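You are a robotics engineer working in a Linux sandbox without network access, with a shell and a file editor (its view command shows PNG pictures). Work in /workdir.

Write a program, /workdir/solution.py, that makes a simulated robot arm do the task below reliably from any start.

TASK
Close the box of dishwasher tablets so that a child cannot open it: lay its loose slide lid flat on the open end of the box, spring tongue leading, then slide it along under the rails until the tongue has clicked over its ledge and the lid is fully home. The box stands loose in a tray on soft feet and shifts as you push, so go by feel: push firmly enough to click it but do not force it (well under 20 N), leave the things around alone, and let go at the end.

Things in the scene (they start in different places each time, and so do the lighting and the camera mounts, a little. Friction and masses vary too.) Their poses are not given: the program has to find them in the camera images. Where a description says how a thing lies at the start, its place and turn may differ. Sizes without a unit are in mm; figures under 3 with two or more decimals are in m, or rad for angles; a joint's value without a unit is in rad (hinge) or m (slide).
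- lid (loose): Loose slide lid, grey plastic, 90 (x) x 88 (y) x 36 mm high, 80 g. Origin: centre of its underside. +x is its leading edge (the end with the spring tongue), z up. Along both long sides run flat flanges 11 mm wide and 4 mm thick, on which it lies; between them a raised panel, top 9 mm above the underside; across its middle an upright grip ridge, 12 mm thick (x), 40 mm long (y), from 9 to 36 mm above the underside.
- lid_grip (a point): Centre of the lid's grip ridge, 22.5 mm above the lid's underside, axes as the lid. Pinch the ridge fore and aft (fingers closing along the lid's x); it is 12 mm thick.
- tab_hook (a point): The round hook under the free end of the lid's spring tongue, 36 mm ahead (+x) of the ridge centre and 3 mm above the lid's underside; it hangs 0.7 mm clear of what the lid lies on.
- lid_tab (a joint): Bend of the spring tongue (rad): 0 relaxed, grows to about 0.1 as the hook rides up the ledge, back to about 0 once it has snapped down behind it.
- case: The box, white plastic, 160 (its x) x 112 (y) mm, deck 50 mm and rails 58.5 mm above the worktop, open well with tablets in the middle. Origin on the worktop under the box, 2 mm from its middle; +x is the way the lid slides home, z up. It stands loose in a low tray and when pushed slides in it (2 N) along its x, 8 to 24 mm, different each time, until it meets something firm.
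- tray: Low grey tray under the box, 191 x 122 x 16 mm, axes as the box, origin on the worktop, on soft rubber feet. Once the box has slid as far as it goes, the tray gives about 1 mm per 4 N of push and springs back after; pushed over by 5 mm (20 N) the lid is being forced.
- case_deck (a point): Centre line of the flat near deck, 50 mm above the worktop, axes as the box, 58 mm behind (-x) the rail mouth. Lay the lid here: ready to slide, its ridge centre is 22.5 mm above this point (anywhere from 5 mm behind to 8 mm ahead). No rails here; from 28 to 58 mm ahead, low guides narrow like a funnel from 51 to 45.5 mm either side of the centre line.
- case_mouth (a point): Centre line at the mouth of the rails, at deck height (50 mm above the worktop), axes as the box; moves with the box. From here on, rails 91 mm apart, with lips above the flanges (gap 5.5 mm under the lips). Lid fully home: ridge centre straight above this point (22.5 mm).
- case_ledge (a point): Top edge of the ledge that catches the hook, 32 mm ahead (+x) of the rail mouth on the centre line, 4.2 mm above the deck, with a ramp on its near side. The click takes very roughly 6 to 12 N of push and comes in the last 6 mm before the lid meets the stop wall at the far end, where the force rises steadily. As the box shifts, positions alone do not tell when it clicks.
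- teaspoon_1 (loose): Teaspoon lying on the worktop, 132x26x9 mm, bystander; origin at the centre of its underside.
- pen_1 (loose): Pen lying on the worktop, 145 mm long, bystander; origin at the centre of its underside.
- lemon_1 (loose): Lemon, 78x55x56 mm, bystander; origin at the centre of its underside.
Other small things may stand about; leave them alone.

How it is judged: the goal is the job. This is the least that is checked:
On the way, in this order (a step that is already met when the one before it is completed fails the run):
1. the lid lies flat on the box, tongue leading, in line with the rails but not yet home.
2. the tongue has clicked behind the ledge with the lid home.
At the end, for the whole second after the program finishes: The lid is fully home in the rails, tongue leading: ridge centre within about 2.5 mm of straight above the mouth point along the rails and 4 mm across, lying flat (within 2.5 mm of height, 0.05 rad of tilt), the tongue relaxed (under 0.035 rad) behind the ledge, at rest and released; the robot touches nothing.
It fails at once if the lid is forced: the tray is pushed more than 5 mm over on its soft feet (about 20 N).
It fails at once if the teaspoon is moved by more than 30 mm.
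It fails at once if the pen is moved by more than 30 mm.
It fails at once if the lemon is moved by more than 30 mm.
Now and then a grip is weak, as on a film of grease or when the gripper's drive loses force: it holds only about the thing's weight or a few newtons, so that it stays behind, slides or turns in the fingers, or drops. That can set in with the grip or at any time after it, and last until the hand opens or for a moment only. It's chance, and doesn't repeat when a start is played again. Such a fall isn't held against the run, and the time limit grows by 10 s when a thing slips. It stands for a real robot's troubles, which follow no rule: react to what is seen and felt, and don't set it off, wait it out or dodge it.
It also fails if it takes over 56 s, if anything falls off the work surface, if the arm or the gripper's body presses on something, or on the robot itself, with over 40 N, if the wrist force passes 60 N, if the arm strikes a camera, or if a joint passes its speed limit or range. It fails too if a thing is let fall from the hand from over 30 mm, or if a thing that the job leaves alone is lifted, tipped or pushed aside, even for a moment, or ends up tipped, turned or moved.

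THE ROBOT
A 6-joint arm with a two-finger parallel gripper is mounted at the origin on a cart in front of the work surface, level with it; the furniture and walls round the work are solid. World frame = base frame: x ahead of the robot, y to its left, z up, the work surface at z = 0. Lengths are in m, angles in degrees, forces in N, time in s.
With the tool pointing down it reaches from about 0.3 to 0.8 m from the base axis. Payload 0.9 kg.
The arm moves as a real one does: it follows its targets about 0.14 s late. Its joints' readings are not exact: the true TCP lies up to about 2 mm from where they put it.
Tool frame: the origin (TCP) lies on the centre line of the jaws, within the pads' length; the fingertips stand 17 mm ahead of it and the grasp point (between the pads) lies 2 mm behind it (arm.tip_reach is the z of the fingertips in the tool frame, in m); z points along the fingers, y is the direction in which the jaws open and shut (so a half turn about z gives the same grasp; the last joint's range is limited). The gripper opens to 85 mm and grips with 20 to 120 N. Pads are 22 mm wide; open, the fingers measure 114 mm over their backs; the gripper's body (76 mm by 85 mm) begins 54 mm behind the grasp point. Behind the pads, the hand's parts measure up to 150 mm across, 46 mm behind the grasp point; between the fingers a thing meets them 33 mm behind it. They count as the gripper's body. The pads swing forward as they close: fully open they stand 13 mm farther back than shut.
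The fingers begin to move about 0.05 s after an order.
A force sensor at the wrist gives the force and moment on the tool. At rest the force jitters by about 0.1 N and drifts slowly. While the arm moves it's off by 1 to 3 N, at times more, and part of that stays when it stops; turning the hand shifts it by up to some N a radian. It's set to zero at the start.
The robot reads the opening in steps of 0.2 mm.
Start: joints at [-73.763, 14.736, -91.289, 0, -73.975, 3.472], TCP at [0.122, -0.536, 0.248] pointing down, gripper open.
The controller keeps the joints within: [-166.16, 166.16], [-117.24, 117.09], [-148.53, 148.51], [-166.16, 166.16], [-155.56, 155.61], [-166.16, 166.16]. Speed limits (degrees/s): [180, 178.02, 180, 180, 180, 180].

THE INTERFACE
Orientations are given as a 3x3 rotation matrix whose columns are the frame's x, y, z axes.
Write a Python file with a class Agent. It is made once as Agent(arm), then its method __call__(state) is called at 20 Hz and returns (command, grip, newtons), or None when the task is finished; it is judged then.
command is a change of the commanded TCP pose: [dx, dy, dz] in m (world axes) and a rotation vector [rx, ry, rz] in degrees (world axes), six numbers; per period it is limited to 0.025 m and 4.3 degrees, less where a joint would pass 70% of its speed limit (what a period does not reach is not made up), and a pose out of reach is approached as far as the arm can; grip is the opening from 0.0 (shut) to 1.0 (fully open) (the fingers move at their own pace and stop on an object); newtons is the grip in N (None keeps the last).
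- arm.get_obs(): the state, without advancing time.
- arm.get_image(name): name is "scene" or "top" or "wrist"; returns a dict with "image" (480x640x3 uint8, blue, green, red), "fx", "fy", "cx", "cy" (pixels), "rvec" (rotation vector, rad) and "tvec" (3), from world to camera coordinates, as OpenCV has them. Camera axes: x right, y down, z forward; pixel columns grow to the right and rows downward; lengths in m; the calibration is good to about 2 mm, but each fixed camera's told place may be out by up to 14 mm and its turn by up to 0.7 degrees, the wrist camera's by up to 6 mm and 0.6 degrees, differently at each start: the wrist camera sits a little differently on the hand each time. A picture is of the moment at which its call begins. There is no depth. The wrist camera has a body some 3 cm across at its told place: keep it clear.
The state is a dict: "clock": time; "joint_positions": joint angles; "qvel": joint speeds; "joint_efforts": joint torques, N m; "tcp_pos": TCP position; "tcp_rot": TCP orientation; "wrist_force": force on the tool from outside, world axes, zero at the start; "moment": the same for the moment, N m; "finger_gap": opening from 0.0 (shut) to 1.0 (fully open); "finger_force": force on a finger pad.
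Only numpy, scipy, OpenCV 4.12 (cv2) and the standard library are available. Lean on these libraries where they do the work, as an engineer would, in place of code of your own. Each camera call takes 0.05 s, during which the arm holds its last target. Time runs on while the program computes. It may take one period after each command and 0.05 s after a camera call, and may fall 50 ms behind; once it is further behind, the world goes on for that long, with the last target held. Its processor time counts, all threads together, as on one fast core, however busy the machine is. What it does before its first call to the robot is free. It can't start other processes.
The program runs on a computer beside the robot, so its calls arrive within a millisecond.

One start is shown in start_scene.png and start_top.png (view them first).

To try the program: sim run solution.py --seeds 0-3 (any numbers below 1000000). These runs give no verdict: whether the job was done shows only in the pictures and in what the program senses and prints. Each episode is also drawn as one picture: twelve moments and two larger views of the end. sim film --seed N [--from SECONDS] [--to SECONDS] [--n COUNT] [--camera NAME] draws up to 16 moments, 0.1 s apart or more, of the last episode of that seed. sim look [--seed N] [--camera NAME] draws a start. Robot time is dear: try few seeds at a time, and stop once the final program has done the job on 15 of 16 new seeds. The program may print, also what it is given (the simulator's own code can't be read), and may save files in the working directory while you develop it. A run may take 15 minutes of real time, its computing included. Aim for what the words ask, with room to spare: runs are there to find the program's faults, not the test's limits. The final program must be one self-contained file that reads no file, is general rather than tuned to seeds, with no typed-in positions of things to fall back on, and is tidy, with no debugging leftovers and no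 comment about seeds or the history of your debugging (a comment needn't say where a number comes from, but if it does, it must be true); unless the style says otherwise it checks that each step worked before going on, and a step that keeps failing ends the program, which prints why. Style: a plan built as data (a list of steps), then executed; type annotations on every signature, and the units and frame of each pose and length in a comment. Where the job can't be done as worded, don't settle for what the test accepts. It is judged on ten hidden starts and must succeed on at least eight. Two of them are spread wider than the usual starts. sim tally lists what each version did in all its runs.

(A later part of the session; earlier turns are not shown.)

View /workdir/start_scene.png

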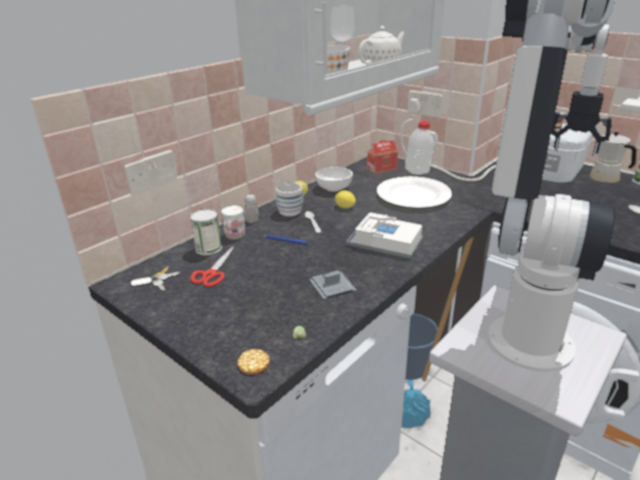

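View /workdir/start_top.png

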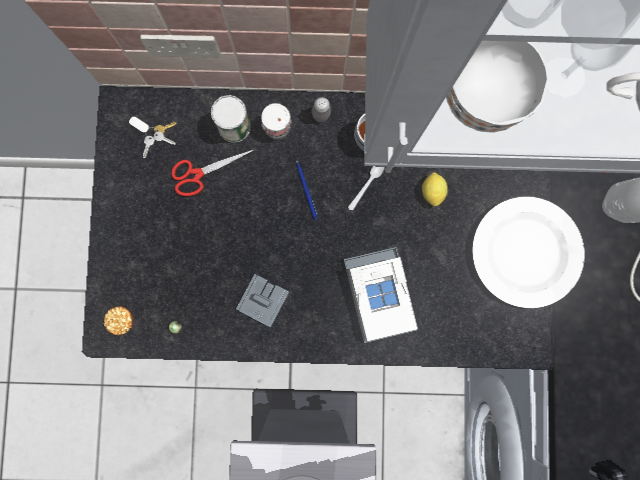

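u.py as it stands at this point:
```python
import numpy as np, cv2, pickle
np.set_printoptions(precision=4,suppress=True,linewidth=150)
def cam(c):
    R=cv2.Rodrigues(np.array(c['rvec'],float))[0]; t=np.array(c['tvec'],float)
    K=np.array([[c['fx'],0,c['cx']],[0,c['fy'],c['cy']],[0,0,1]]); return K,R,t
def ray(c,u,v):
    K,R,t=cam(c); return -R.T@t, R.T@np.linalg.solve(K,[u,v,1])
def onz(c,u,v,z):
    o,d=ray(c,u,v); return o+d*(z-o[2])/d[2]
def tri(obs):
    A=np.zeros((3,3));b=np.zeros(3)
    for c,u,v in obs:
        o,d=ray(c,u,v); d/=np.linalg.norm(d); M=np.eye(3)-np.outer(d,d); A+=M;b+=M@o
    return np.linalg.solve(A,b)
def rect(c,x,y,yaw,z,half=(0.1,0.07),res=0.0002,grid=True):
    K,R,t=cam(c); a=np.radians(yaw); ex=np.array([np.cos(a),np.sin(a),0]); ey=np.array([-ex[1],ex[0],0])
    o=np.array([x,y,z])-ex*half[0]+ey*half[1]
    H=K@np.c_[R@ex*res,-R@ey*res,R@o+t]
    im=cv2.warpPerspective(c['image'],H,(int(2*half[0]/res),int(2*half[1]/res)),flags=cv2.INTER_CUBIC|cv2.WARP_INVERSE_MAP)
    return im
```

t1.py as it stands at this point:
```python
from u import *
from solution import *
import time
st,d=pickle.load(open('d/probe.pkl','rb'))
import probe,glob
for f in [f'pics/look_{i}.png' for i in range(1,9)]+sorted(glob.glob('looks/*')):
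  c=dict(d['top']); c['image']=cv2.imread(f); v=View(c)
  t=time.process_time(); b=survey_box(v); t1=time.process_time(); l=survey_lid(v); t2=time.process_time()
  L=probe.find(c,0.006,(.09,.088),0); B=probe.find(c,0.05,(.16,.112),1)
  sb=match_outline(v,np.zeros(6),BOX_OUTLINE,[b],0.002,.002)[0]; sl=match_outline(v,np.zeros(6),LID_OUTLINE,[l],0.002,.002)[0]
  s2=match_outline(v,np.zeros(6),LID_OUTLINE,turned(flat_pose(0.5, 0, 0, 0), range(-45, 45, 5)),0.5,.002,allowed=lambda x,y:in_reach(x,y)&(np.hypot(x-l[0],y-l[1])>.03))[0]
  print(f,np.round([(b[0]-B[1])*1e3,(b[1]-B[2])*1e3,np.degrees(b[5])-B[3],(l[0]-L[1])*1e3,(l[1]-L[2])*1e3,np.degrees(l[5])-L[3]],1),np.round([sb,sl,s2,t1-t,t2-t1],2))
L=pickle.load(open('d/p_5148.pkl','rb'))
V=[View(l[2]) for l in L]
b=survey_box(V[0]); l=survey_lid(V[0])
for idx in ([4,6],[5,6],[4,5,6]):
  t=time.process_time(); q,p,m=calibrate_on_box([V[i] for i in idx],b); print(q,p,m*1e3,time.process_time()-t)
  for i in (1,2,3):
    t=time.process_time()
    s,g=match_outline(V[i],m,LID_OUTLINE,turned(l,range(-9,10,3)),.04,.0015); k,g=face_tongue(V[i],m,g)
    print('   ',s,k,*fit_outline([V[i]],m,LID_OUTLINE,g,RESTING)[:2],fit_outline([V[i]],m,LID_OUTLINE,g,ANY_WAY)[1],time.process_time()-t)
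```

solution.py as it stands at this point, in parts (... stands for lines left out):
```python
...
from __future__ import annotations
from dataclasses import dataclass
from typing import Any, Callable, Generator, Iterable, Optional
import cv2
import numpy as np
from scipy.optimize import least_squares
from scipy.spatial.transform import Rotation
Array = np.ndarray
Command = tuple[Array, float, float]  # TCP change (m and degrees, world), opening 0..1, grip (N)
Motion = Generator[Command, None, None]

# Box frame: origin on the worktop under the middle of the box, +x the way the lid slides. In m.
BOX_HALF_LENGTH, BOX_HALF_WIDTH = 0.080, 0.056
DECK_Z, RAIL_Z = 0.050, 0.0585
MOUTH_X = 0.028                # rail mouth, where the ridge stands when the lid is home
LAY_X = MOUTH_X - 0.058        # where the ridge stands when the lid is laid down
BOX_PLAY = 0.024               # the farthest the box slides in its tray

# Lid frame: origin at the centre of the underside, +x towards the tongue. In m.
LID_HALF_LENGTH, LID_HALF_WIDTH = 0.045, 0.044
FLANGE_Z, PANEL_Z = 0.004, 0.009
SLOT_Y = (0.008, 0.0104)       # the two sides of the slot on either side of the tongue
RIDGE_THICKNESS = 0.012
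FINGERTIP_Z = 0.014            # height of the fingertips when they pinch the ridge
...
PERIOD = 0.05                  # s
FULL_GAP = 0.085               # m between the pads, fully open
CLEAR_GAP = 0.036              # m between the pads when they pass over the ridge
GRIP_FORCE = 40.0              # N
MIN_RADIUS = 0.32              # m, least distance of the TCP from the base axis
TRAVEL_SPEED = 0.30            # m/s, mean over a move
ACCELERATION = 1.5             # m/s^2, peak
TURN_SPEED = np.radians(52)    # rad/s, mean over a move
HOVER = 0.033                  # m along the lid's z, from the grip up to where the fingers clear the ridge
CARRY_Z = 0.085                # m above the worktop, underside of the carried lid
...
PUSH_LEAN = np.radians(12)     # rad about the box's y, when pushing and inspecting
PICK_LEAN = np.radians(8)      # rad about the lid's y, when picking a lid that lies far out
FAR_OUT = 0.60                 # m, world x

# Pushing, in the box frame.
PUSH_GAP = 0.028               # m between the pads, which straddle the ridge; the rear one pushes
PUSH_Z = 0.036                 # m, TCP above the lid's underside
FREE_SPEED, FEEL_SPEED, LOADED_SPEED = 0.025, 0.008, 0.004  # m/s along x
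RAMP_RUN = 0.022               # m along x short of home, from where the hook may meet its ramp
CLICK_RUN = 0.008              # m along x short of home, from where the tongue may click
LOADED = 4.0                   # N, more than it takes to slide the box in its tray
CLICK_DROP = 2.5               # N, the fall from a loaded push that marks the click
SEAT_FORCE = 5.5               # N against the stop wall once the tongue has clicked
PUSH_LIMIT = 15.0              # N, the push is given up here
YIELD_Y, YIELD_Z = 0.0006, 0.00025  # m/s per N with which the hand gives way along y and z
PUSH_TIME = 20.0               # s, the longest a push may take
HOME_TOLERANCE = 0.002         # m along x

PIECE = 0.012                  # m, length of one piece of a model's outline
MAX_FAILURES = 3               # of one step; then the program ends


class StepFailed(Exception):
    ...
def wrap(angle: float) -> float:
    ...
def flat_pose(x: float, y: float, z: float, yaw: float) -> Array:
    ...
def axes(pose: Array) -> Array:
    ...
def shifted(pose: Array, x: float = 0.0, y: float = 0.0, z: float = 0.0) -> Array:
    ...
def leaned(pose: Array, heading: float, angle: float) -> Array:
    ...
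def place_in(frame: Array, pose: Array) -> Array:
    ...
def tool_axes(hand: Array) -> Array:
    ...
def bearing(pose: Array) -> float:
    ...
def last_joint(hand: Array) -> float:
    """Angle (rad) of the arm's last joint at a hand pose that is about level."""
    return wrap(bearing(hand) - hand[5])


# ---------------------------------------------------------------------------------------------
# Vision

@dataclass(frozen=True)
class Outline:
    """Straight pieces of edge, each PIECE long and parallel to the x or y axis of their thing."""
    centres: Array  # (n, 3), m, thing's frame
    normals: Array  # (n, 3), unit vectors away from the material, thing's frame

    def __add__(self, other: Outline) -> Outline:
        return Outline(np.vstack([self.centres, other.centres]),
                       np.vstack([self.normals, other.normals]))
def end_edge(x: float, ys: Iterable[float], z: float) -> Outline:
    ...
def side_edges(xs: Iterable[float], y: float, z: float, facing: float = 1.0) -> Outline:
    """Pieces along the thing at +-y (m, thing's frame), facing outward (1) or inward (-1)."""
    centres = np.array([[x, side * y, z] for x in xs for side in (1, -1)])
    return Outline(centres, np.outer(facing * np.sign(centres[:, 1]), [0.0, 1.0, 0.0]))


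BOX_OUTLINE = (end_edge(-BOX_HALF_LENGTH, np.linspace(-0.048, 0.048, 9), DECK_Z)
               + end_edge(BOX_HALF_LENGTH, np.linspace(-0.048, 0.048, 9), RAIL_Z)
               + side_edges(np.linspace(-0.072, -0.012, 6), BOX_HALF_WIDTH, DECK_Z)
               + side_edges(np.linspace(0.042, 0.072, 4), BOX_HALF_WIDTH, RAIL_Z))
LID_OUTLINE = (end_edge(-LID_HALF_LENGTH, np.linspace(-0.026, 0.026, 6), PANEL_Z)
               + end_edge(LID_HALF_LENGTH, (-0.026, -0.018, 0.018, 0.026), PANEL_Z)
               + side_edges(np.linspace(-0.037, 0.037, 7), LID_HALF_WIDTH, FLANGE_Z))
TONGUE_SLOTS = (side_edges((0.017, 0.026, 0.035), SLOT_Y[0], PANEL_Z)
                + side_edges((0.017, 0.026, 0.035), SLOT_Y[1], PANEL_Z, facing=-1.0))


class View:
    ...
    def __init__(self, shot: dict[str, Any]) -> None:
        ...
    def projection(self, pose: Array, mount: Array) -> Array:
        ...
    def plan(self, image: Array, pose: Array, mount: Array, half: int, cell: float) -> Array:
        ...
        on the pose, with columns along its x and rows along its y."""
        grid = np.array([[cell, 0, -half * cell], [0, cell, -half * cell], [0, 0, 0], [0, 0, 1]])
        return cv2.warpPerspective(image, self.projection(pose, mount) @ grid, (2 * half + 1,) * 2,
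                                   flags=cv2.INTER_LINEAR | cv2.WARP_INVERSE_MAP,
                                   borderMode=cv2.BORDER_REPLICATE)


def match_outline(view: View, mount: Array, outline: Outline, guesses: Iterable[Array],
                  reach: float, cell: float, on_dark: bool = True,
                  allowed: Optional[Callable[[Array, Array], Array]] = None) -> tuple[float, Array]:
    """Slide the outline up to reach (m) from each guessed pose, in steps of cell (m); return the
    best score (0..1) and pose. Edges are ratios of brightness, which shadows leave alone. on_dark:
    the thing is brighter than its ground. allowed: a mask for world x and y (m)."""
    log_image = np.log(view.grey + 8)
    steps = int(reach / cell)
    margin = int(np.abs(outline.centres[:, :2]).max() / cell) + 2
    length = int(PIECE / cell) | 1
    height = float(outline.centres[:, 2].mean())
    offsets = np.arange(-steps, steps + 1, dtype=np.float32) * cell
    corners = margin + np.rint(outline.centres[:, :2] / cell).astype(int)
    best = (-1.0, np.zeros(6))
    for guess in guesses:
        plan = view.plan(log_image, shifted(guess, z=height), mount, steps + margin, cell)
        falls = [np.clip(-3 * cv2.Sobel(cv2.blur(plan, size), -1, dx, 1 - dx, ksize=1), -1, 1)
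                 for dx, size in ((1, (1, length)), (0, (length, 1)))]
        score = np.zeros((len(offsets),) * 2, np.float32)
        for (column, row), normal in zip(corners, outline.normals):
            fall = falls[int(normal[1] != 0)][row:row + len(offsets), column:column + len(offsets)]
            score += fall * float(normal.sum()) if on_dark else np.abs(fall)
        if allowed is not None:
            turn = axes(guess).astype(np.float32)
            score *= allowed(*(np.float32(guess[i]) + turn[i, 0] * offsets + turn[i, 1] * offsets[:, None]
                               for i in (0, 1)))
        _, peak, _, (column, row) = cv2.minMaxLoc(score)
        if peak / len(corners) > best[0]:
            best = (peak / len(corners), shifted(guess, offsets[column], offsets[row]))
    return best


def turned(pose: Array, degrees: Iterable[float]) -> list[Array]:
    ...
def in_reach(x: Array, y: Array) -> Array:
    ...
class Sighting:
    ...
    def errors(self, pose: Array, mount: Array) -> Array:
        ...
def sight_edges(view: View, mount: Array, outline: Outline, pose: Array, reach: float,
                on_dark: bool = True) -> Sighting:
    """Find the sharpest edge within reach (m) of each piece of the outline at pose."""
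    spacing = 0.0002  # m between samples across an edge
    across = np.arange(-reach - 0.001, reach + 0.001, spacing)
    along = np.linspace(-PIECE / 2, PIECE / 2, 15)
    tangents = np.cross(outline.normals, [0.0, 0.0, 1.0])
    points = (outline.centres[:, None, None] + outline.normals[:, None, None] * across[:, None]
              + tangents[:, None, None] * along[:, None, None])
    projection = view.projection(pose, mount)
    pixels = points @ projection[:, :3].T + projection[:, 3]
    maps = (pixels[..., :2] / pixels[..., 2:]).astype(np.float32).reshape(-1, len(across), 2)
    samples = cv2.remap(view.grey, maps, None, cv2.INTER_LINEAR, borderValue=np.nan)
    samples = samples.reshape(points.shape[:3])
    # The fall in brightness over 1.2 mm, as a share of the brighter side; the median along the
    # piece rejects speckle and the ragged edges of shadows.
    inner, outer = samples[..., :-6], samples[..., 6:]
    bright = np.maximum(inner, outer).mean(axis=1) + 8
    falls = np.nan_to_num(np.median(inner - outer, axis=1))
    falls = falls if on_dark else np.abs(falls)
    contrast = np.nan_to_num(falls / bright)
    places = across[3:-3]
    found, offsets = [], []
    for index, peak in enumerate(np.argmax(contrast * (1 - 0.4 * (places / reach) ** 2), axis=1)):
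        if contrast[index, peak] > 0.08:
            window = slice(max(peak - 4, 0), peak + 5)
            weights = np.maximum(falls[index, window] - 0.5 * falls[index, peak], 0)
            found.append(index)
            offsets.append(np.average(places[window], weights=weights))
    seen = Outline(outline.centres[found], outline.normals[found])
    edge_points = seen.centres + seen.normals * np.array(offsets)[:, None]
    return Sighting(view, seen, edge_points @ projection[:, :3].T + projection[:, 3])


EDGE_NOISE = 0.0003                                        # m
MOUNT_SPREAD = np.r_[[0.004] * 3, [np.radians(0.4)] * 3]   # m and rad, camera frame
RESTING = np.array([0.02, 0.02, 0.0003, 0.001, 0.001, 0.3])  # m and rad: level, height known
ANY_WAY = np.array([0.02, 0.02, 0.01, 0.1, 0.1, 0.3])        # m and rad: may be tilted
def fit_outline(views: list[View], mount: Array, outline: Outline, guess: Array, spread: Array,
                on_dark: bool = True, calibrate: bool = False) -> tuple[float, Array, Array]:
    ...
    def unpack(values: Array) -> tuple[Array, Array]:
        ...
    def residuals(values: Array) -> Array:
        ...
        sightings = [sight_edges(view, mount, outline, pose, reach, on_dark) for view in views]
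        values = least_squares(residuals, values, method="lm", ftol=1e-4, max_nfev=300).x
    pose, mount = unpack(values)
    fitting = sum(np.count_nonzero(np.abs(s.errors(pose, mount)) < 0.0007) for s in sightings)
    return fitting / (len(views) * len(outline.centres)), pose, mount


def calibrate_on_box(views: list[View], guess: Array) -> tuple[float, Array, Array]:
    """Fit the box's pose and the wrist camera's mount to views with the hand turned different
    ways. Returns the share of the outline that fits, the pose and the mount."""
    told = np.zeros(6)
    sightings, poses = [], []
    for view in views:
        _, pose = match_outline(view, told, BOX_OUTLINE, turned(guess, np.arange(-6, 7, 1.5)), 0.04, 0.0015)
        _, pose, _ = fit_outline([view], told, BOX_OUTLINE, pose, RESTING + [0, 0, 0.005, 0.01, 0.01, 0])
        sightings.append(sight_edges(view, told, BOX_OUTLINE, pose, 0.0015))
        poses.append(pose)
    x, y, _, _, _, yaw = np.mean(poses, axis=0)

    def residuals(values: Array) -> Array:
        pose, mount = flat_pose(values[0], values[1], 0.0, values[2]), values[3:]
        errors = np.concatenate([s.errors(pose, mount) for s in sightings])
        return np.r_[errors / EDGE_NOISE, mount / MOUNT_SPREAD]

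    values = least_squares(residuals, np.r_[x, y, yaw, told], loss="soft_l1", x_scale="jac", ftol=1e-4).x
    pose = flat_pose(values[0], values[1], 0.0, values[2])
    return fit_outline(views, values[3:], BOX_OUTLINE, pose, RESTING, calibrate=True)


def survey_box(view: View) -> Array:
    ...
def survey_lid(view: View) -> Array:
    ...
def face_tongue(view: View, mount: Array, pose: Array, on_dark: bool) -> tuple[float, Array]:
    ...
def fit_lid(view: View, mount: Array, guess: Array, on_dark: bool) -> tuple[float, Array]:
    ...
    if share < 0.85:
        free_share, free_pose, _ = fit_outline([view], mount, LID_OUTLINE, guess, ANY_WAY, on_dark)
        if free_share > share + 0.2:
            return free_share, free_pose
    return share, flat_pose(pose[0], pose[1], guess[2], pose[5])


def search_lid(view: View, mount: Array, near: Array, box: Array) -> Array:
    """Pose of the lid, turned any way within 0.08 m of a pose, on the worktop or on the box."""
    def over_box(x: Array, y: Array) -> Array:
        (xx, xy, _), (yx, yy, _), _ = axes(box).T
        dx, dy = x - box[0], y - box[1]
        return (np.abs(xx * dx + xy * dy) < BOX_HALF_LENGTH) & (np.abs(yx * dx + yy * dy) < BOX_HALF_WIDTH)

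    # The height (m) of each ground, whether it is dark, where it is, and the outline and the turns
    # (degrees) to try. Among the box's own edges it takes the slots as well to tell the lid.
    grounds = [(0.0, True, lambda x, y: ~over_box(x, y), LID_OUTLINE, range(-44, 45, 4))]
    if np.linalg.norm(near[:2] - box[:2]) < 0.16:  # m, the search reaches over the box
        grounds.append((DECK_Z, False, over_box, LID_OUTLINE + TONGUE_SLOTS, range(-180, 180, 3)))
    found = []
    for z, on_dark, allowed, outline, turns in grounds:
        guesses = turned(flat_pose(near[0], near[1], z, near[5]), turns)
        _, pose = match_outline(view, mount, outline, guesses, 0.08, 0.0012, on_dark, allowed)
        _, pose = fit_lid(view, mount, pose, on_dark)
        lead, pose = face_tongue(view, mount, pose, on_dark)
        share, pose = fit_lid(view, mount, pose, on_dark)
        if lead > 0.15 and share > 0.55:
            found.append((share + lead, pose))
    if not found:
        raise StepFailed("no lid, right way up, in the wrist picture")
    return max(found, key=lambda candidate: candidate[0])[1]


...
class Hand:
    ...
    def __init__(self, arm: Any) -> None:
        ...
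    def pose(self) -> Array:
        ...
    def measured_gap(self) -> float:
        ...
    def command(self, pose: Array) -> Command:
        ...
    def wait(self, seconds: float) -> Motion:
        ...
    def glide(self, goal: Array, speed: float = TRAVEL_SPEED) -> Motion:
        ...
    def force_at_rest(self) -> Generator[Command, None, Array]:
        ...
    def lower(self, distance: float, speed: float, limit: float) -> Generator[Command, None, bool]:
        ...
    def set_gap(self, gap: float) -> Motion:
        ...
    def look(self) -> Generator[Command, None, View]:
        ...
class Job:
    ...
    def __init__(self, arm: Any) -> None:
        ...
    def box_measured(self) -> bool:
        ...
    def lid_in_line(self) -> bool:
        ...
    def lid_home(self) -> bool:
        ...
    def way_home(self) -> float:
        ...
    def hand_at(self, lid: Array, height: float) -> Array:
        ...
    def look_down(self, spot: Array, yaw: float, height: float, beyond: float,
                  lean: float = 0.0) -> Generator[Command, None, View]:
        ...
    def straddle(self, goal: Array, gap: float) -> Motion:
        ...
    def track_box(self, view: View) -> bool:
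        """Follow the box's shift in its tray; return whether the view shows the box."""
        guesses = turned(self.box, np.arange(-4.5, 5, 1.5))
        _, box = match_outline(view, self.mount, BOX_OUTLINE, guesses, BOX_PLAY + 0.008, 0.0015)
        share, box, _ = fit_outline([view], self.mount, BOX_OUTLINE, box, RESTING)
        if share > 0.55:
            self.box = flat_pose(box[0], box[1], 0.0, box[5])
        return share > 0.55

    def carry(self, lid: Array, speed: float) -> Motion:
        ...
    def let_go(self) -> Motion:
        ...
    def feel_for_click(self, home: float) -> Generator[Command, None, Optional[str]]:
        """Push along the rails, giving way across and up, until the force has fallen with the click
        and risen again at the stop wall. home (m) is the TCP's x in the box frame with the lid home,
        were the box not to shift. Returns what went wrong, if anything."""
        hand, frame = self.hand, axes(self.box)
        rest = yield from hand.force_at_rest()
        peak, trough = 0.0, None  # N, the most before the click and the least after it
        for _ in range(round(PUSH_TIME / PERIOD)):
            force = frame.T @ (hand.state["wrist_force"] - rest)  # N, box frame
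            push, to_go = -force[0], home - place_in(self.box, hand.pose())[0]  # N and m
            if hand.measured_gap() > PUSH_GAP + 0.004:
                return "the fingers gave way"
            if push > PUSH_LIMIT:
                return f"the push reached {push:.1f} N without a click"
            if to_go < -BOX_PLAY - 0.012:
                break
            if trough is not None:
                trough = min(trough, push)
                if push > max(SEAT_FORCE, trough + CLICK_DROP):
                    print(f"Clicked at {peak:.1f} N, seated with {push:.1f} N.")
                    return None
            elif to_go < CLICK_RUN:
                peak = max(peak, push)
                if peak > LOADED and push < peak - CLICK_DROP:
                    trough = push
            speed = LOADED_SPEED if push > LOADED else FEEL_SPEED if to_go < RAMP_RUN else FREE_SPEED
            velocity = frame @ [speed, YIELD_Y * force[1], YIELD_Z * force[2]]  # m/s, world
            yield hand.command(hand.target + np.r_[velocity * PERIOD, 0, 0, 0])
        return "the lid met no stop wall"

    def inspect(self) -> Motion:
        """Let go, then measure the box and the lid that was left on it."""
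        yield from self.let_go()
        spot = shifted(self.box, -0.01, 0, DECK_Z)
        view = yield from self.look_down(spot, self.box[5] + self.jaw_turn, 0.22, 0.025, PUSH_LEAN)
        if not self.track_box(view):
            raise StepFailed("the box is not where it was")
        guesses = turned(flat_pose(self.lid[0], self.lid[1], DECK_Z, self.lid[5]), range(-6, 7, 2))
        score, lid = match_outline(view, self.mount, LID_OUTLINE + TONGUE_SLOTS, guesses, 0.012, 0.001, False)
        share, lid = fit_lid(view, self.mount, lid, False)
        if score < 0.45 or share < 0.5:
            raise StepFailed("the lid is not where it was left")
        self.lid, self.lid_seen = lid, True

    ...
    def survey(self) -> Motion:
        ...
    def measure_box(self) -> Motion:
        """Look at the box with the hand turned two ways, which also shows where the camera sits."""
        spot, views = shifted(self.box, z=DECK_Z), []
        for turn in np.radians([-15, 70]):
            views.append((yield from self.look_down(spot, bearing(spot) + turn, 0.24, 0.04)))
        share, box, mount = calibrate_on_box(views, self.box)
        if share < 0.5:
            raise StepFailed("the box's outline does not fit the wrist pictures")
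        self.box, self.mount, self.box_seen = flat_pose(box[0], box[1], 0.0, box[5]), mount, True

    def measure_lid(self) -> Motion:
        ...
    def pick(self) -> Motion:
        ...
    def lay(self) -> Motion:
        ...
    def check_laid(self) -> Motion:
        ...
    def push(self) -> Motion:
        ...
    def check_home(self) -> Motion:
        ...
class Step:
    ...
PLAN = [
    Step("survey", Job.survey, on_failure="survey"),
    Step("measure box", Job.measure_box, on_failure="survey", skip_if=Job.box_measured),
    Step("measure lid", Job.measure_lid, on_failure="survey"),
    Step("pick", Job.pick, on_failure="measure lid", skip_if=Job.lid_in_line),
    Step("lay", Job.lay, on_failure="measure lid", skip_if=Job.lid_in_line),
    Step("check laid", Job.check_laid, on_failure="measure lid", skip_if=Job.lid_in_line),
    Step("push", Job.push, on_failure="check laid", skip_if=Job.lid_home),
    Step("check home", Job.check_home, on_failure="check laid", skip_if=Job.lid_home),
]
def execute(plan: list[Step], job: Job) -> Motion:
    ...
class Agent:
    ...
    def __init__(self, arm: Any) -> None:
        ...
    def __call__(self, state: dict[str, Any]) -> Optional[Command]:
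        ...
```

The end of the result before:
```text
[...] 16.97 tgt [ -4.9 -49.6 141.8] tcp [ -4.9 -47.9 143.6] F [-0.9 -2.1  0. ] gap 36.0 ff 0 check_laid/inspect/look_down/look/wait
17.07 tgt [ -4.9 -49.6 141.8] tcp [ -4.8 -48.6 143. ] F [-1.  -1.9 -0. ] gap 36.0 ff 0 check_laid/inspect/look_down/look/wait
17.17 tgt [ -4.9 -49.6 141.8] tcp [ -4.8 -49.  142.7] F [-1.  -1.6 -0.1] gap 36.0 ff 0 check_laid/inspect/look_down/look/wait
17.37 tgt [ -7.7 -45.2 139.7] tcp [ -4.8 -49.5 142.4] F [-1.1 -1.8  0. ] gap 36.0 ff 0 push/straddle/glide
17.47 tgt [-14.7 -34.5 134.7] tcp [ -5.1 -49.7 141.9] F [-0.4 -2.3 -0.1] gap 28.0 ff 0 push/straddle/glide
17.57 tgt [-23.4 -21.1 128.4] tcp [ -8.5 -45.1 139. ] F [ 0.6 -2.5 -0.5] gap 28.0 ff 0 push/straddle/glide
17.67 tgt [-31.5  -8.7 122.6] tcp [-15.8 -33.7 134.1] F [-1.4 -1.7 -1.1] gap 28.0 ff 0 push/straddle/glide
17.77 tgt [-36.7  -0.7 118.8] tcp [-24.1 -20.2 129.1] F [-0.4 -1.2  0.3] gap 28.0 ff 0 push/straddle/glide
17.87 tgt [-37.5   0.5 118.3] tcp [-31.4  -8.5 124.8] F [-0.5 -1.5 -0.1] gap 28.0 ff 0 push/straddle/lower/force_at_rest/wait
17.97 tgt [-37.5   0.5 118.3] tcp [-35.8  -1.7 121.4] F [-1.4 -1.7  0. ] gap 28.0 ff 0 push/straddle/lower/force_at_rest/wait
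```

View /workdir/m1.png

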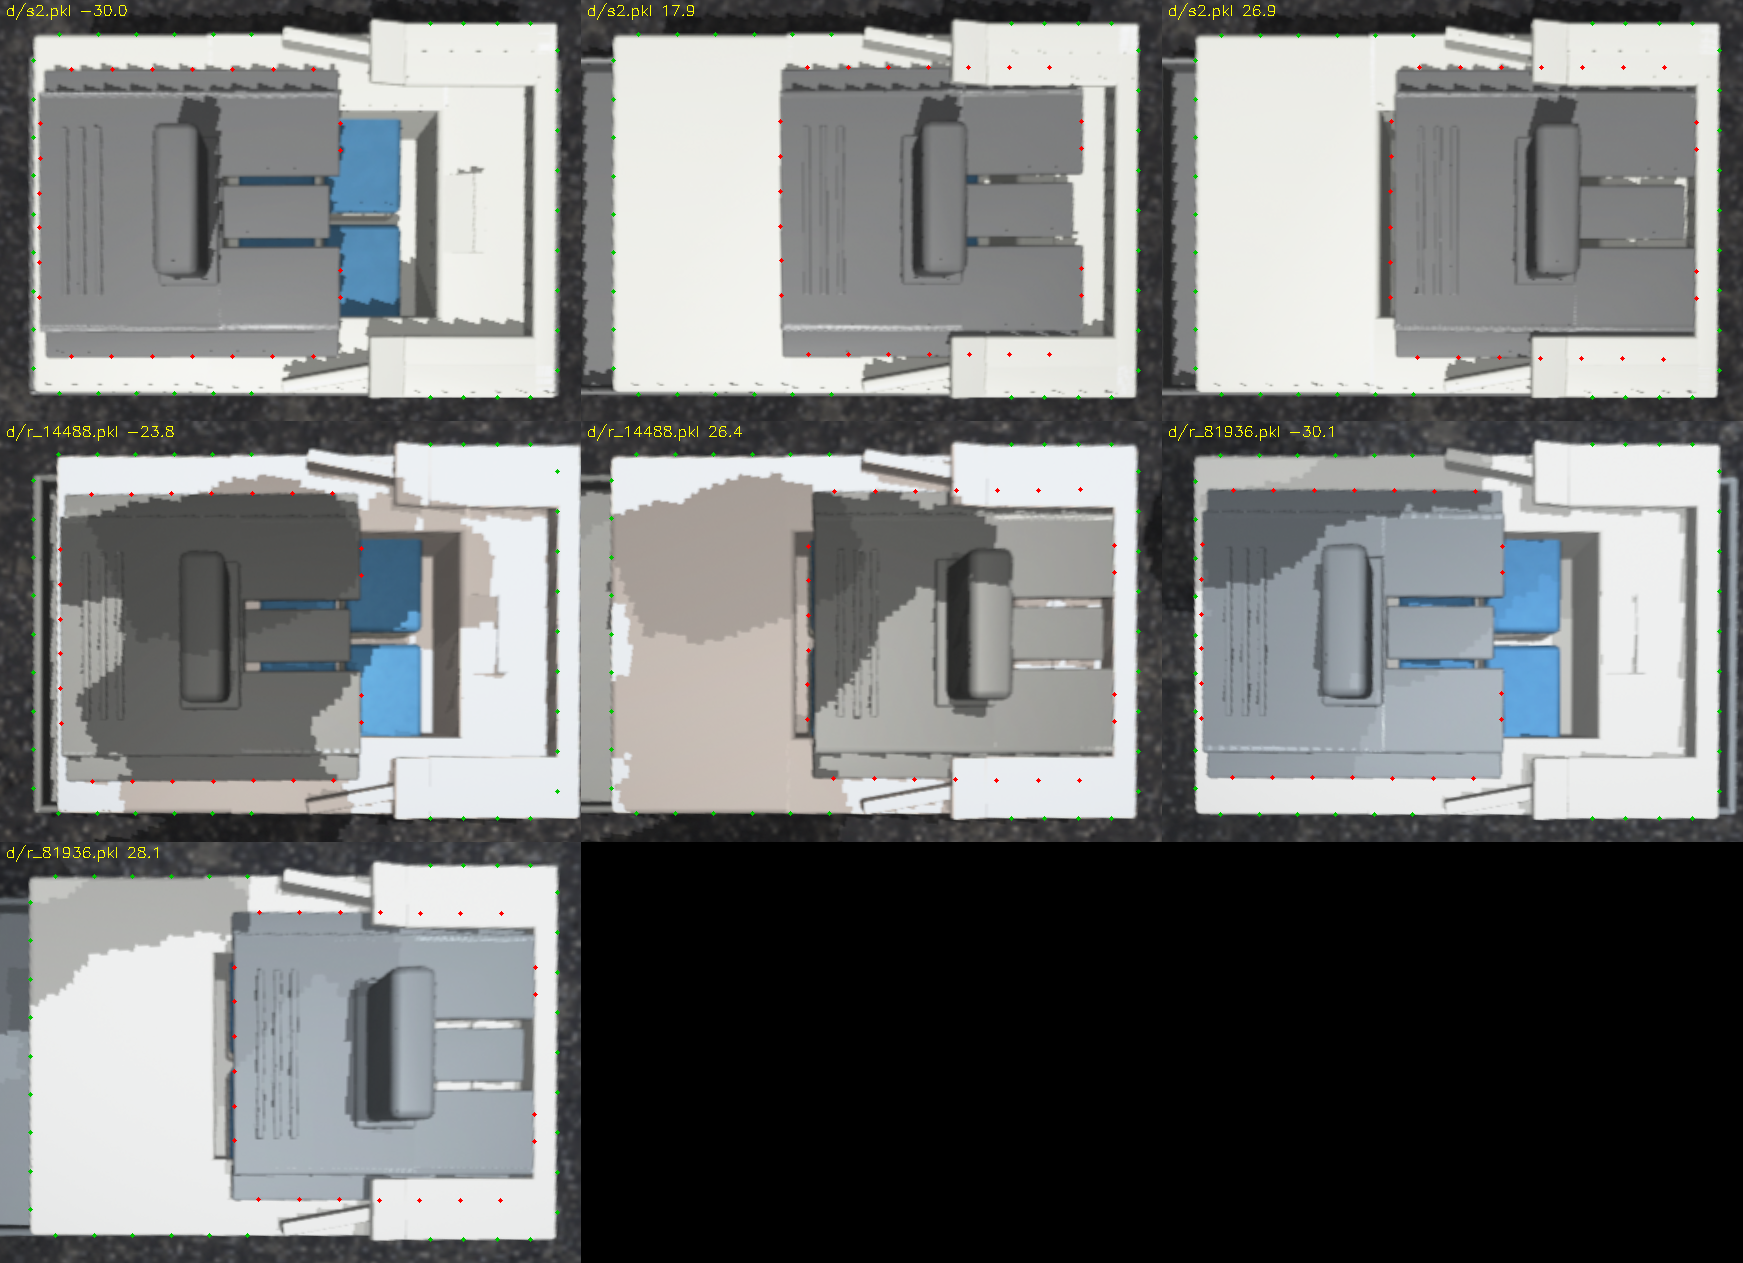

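```bash
cd /workdir; cat > ed.py <<'E'
s=open('solution.py').read()
def rep(a,b):
    global s
    assert s.count(a)==1,(a,s.count(a)); s=s.replace(a,b)
def between(a,b,new):
    global s
    i=s.index(a); j=s.index(b,i); s=s[:i]+new+s[j:]
def save(): open('solution.py','w').write(s)
E
python3 - <<'E'
from ed import *
rep('''    normals: Array  # (n, 3), unit vectors away from the material, thing's frame
''','''    normals: Array  # (n, 3), unit vectors away from the material, thing's frame

    def __getitem__(self, which: Array) -> Outline:
        return Outline(self.centres[which], self.normals[which])
''')
rep("seen = Outline(outline.centres[found], outline.normals[found])","seen = outline[np.array(found, int)]")
rep("LID_OUTLINE = (end_edge(-LID_HALF_LENGTH, np.linspace(-0.026, 0.026, 6), PANEL_Z)\n",
"LID_OUTLINE = (end_edge(-LID_HALF_LENGTH, np.linspace(-0.024, 0.024, 4), PANEL_Z)\n               + end_edge(-LID_HALF_LENGTH, (-0.039, -0.037, 0.037, 0.039), FLANGE_Z)\n")
between("def match_outline(","    log_image =",'''def match_outline(view: View, mount: Array, outline: Outline, guesses: Iterable[Array],
                  reach: float, cell: float, on_dark: bool = True,
                  allowed: Optional[Callable[[Array, Array], Array]] = None,
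                  band: float = 0.0) -> tuple[float, Array]:
    """Slide the outline up to reach (m) from each guessed pose, in steps of cell (m); return the
    best score (0..1) and pose. Edges are ratios of brightness, which shadows leave alone.
    on_dark: the thing is brighter than its ground. allowed: a mask for world x and y (m).
    band: also compare strips this wide (m) either side of an edge, which thin rims do not pass."""
''')
between("        falls = [np.clip(","        score = np.zeros",'''        falls = [brightness_fall(plan, length, int(band / cell)), brightness_fall(plan.T, length, int(band / cell)).T]
''')
rep("    margin = int(np.abs(outline.centres[:, :2]).max() / cell) + 2","    margin = int((np.abs(outline.centres[:, :2]).max() + band) / cell) + 2")
rep("def match_outline(",'''def brightness_fall(log_image: Array, length: int, band: int) -> Array:
    """How clearly (-1..1) the brightness falls from one column to the next over length rows, and
    from one strip of band columns to the next."""
    def fall(width: int) -> Array:
        across = np.r_[np.ones(width), 0, -np.ones(width)] / width
        return cv2.sepFilter2D(log_image, -1, across, np.ones(length) / length)

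    sharp = np.clip(3 * fall(1), -1, 1)
    return sharp if band == 0 else (sharp + 2 * np.clip(fall(band) / 1.5, -1, 1)) / 3


def match_outline(''')
rep("np.argmax(contrast * (1 - 0.4","np.argmax(falls * (1 - 0.4")
rep("def calibrate_on_box(",'''def match_box(view: View, mount: Array, guess: Array, reach: float) -> Array:
    """Rough pose of the box in a wrist view, within reach (m) and a few degrees of a guess."""
    guesses = turned(guess, np.arange(-6, 7, 1.5))
    return match_outline(view, mount, BOX_OUTLINE, guesses, reach, 0.0012, band=0.006)[1]


def calibrate_on_box(''')
rep("        _, pose = match_outline(view, told, BOX_OUTLINE, turned(guess, np.arange(-6, 7, 1.5)), 0.04, 0.0015)\n","        pose = match_box(view, told, guess, 0.045)\n")
between("        guesses = turned(self.box, np.arange(-4.5","        share, box, _ = fit","        box = match_box(view, self.mount, self.box, BOX_PLAY + 0.008)\n")
between("        guesses = turned(flat_pose(self.lid[0], self.lid[1], DECK_Z","        if score < 0.45",'''        share, lid = find_lid_on_deck(view, self.mount, self.lid, self.box)
''')
rep("        if score < 0.45 or share < 0.5:","        if share < 0.5:")
rep("def search_lid(",'''def find_lid_on_deck(view: View, mount: Array, near: Array, box: Array) -> tuple[float, Array]:
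    """Pose of a lid that lies flat on the box close to a pose, and the share of it that fits."""
    # A fingertip can have gone past home with the box, but the lid cannot.
    x = min(place_in(box, near)[0], MOUTH_X)  # m, box frame
    hidden = (LID_OUTLINE.normals[:, 1] != 0) & (x + LID_OUTLINE.centres[:, 0] > LIPS_X - PIECE / 2)
    outline = LID_OUTLINE[~hidden]
    guesses = turned(shifted(box, x, 0, DECK_Z), range(-6, 7, 2))
    _, pose = match_outline(view, mount, outline + TONGUE_SLOTS, guesses, 0.015, 0.001, on_dark=False)
    share, pose, _ = fit_outline([view], mount, outline, pose, RESTING, on_dark=False)
    return share, flat_pose(pose[0], pose[1], DECK_Z, pose[5])


def search_lid(''')
rep("    # A fingertip can have gone past home with the box, but the lid cannot.\n    x = min(place_in(box, near)[0], MOUTH_X)","    x = min(place_in(box, near)[0], MOUTH_X)")
rep("BOX_PLAY = ","LIPS_X = MOUTH_X - 0.007       # where the flared lips begin to cover the flanges\nBOX_PLAY = ")
rep("CLICK_RUN = 0.008              # m along x short of home, from where the tongue may click\n","SEAT_RUN = 0.005               # m along x, the least from the peak of the click to the stop wall\n")
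rep("HOME_TOLERANCE = 0.002         # m along x","HOME_TOLERANCE = 0.003         # m along x; a lid whose hook is not past the ledge is 4 mm short")
rep("        peak, trough = 0.0, None  # N, the most before the click and the least after it\n","        peak, trough = 0.0, None  # N, the most before the click and the least after it\n        peak_at = 0.0             # m, what to_go was at the peak\n")
between("            if trough is not None:","            speed = LOADED_SPEED",'''            if trough is not None:
                trough = min(trough, push)
                if push > max(SEAT_FORCE, trough + CLICK_DROP):
                    if peak_at - to_go > SEAT_RUN:
                        print(f"Clicked at {peak:.1f} N, seated with {push:.1f} N.")
                        return None
                    peak, trough = 0.0, None  # too soon for the wall: that was a jerk on the ramp
            elif push > peak and to_go < RAMP_RUN:
                peak, peak_at = push, to_go
            elif peak > LOADED and push < peak - CLICK_DROP:
                trough = push
''')
save()
E
cat > t3.py <<'E'
from u import *
from solution import *
import sys, time
for f in sys.argv[1:]:
  shots,rows,m=pickle.load(open(f,'rb'))
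  b0=survey_box(View(shots[1][2])); t=time.process_time()
  q,b,m2=calibrate_on_box([View(shots[i][2]) for i in (2,3)],b0); print(f,'calib %.2f'%q,(m2-m)*1e3,'%.2f'%(time.process_time()-t))
  for n,st,c in shots[4:]:
    if n!='wrist': continue
    r=([r for r in rows if r[0]['clock']>st['clock']]+rows[-1:])[0]; box,lid=r[2],r[3]; v=View(c); dark=lid[2]<.02
    if dark: print('   table share %.2f lead %.2f'%(fit_lid(v,m,lid,dark)[0],face_tongue(v,m,lid,dark)[0])); continue
    g=match_box(v,m,b,.032); q,bx,_=fit_outline([v],m,BOX_OUTLINE,g,RESTING); bx[2:5]=0
    s,l=find_lid_on_deck(v,m,lid+[.004,0,0,0,0,0],bx)
    try: p=search_lid(v,m,lid+[.01,.02,0,0,0,.3],bx); e=np.r_[(p-l)[:3]*1e3,wrap(p[5]-l[5])].round(2)
    except StepFailed as x: e=x
    print('   box %.2f'%q,(place_in(b,bx)*1e3)[:2].round(1),'coarse off',(place_in(bx,g)*1e3)[:2].round(1),'lid %.2f'%s,(place_in(bx,l)*1e3)[:2].round(1),'yaw %.3f'%wrap(l[5]-bx[5]),'wide',e)
E
OMP_NUM_THREADS=1 python3 t3.py d/s2.pkl d/r_14488.pkl d/r_81936.pkl; OMP_NUM_THREADS=1 python3 t1.py 2>&1 | head -48 | awk '{print $(NF-4),$(NF-3),$(NF-2)}' | sort | tr '\n' ' '
```

```text
d/s2.pkl calib 0.99 [-0.296  -0.1263  0.1257 -0.4488  1.232   0.4177] 0.38
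   table share 0.96 lead 0.84
   box 1.00 [0.3 0.2] coarse off [ 0.9 -0.2] lid 0.88 [-30.    0.2] yaw -0.005 wide [-0.01  0.    0.   -0.  ]
   box 1.00 [14.4  0.1] coarse off [1.2 1.1] lid 0.89 [17.8 -0.6] yaw -0.004 wide [0.02 0.05 0.   0.  ]
   box 1.00 [14.4  0.3] coarse off [1.2 0.9] lid 0.69 [27.7  0.4] yaw 0.000 wide [12.32  7.31  0.   -1.56]
d/r_14488.pkl calib 0.93 [-1.1686  0.3806  0.3262  3.3782 -3.3474 -0.8743] 0.24
   table share 1.00 lead 0.91
   box 0.89 [-2.4  0.9] coarse off [1.2 0.3] lid 0.69 [-35.3   1.5] yaw -0.006 wide [ 1.69 -0.27  0.   -0.  ]
   box 0.89 [6.8 0.9] coarse off [ 1.6 -0.9] lid 0.81 [27.5  0.7] yaw 0.000 wide [11.97  8.3   0.   -1.56]
d/r_81936.pkl calib 1.00 [-0.1174 -0.288   0.0178 -0.9523  0.3397  0.1225] 0.22
   table share 1.00 lead 0.83
   box 1.00 [-0.4  0.5] coarse off [ 1.6 -0.5] lid 0.85 [-30.1   0.3] yaw 0.002 wide [ 0.01 -0.01  0.    0.  ]
   box 1.00 [21.4  0.4] coarse off [ 1.4 -0.4] lid 1.00 [28.   0.7] yaw 0.004 wide [-0.02 -0.05  0.   -0.  ]
0.98 0.65 0.1 1. 0.58 0.1 1. 0.75 0.13 [0.83 1. 0.58 [0.87 1. 0.73 [0.91 0.99 0.61 [0.91 1. 0.62 [0.91 1. 0.63 [0.91 1. 0.65 [0.92 0.99 0.62 [0.92 0.99 0.63 [0.93 0.9 0.71 [0.93 0.98 0.65 [0.94 1. 0.62 [0.94 1. 0.68 [0.96 1. 0.58 [0.96 1. 0.58 [0.96 1. 0.61 [0.97 0.95 0.59 [0.97 0.98 0.58 [0.97 1. 0.62 [0.97 1. 0.65 [0.97 1. 0.65 [0.97 1. 0.67 [0.98 0.98 0.57 [0.98 1. 0.58 [0.98 1. 0.66 [0.99 0.93 0.59 [0.99 0.97 0.58 [0.99 0.98 0.66 [0.99 0.98 0.68 [0.99 0.99 0.68 [0.99 1. 0.56 [0.99 1. 0.6 [0.99 1. 0.62 [0.99 1. 0.63 [1. 0.98 0.68 [1. 0.99 0.59 [1. 0.99 0.59 [1. 1. 0.58 [1. 1. 0.59 [1. 1. 0.62 [1. 1. 0.62 [1. 1. 0.64 [1. 1. 0.65 [1. 1. 0.66 [1. 1. 0.67 [1. 1. 0.72
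```

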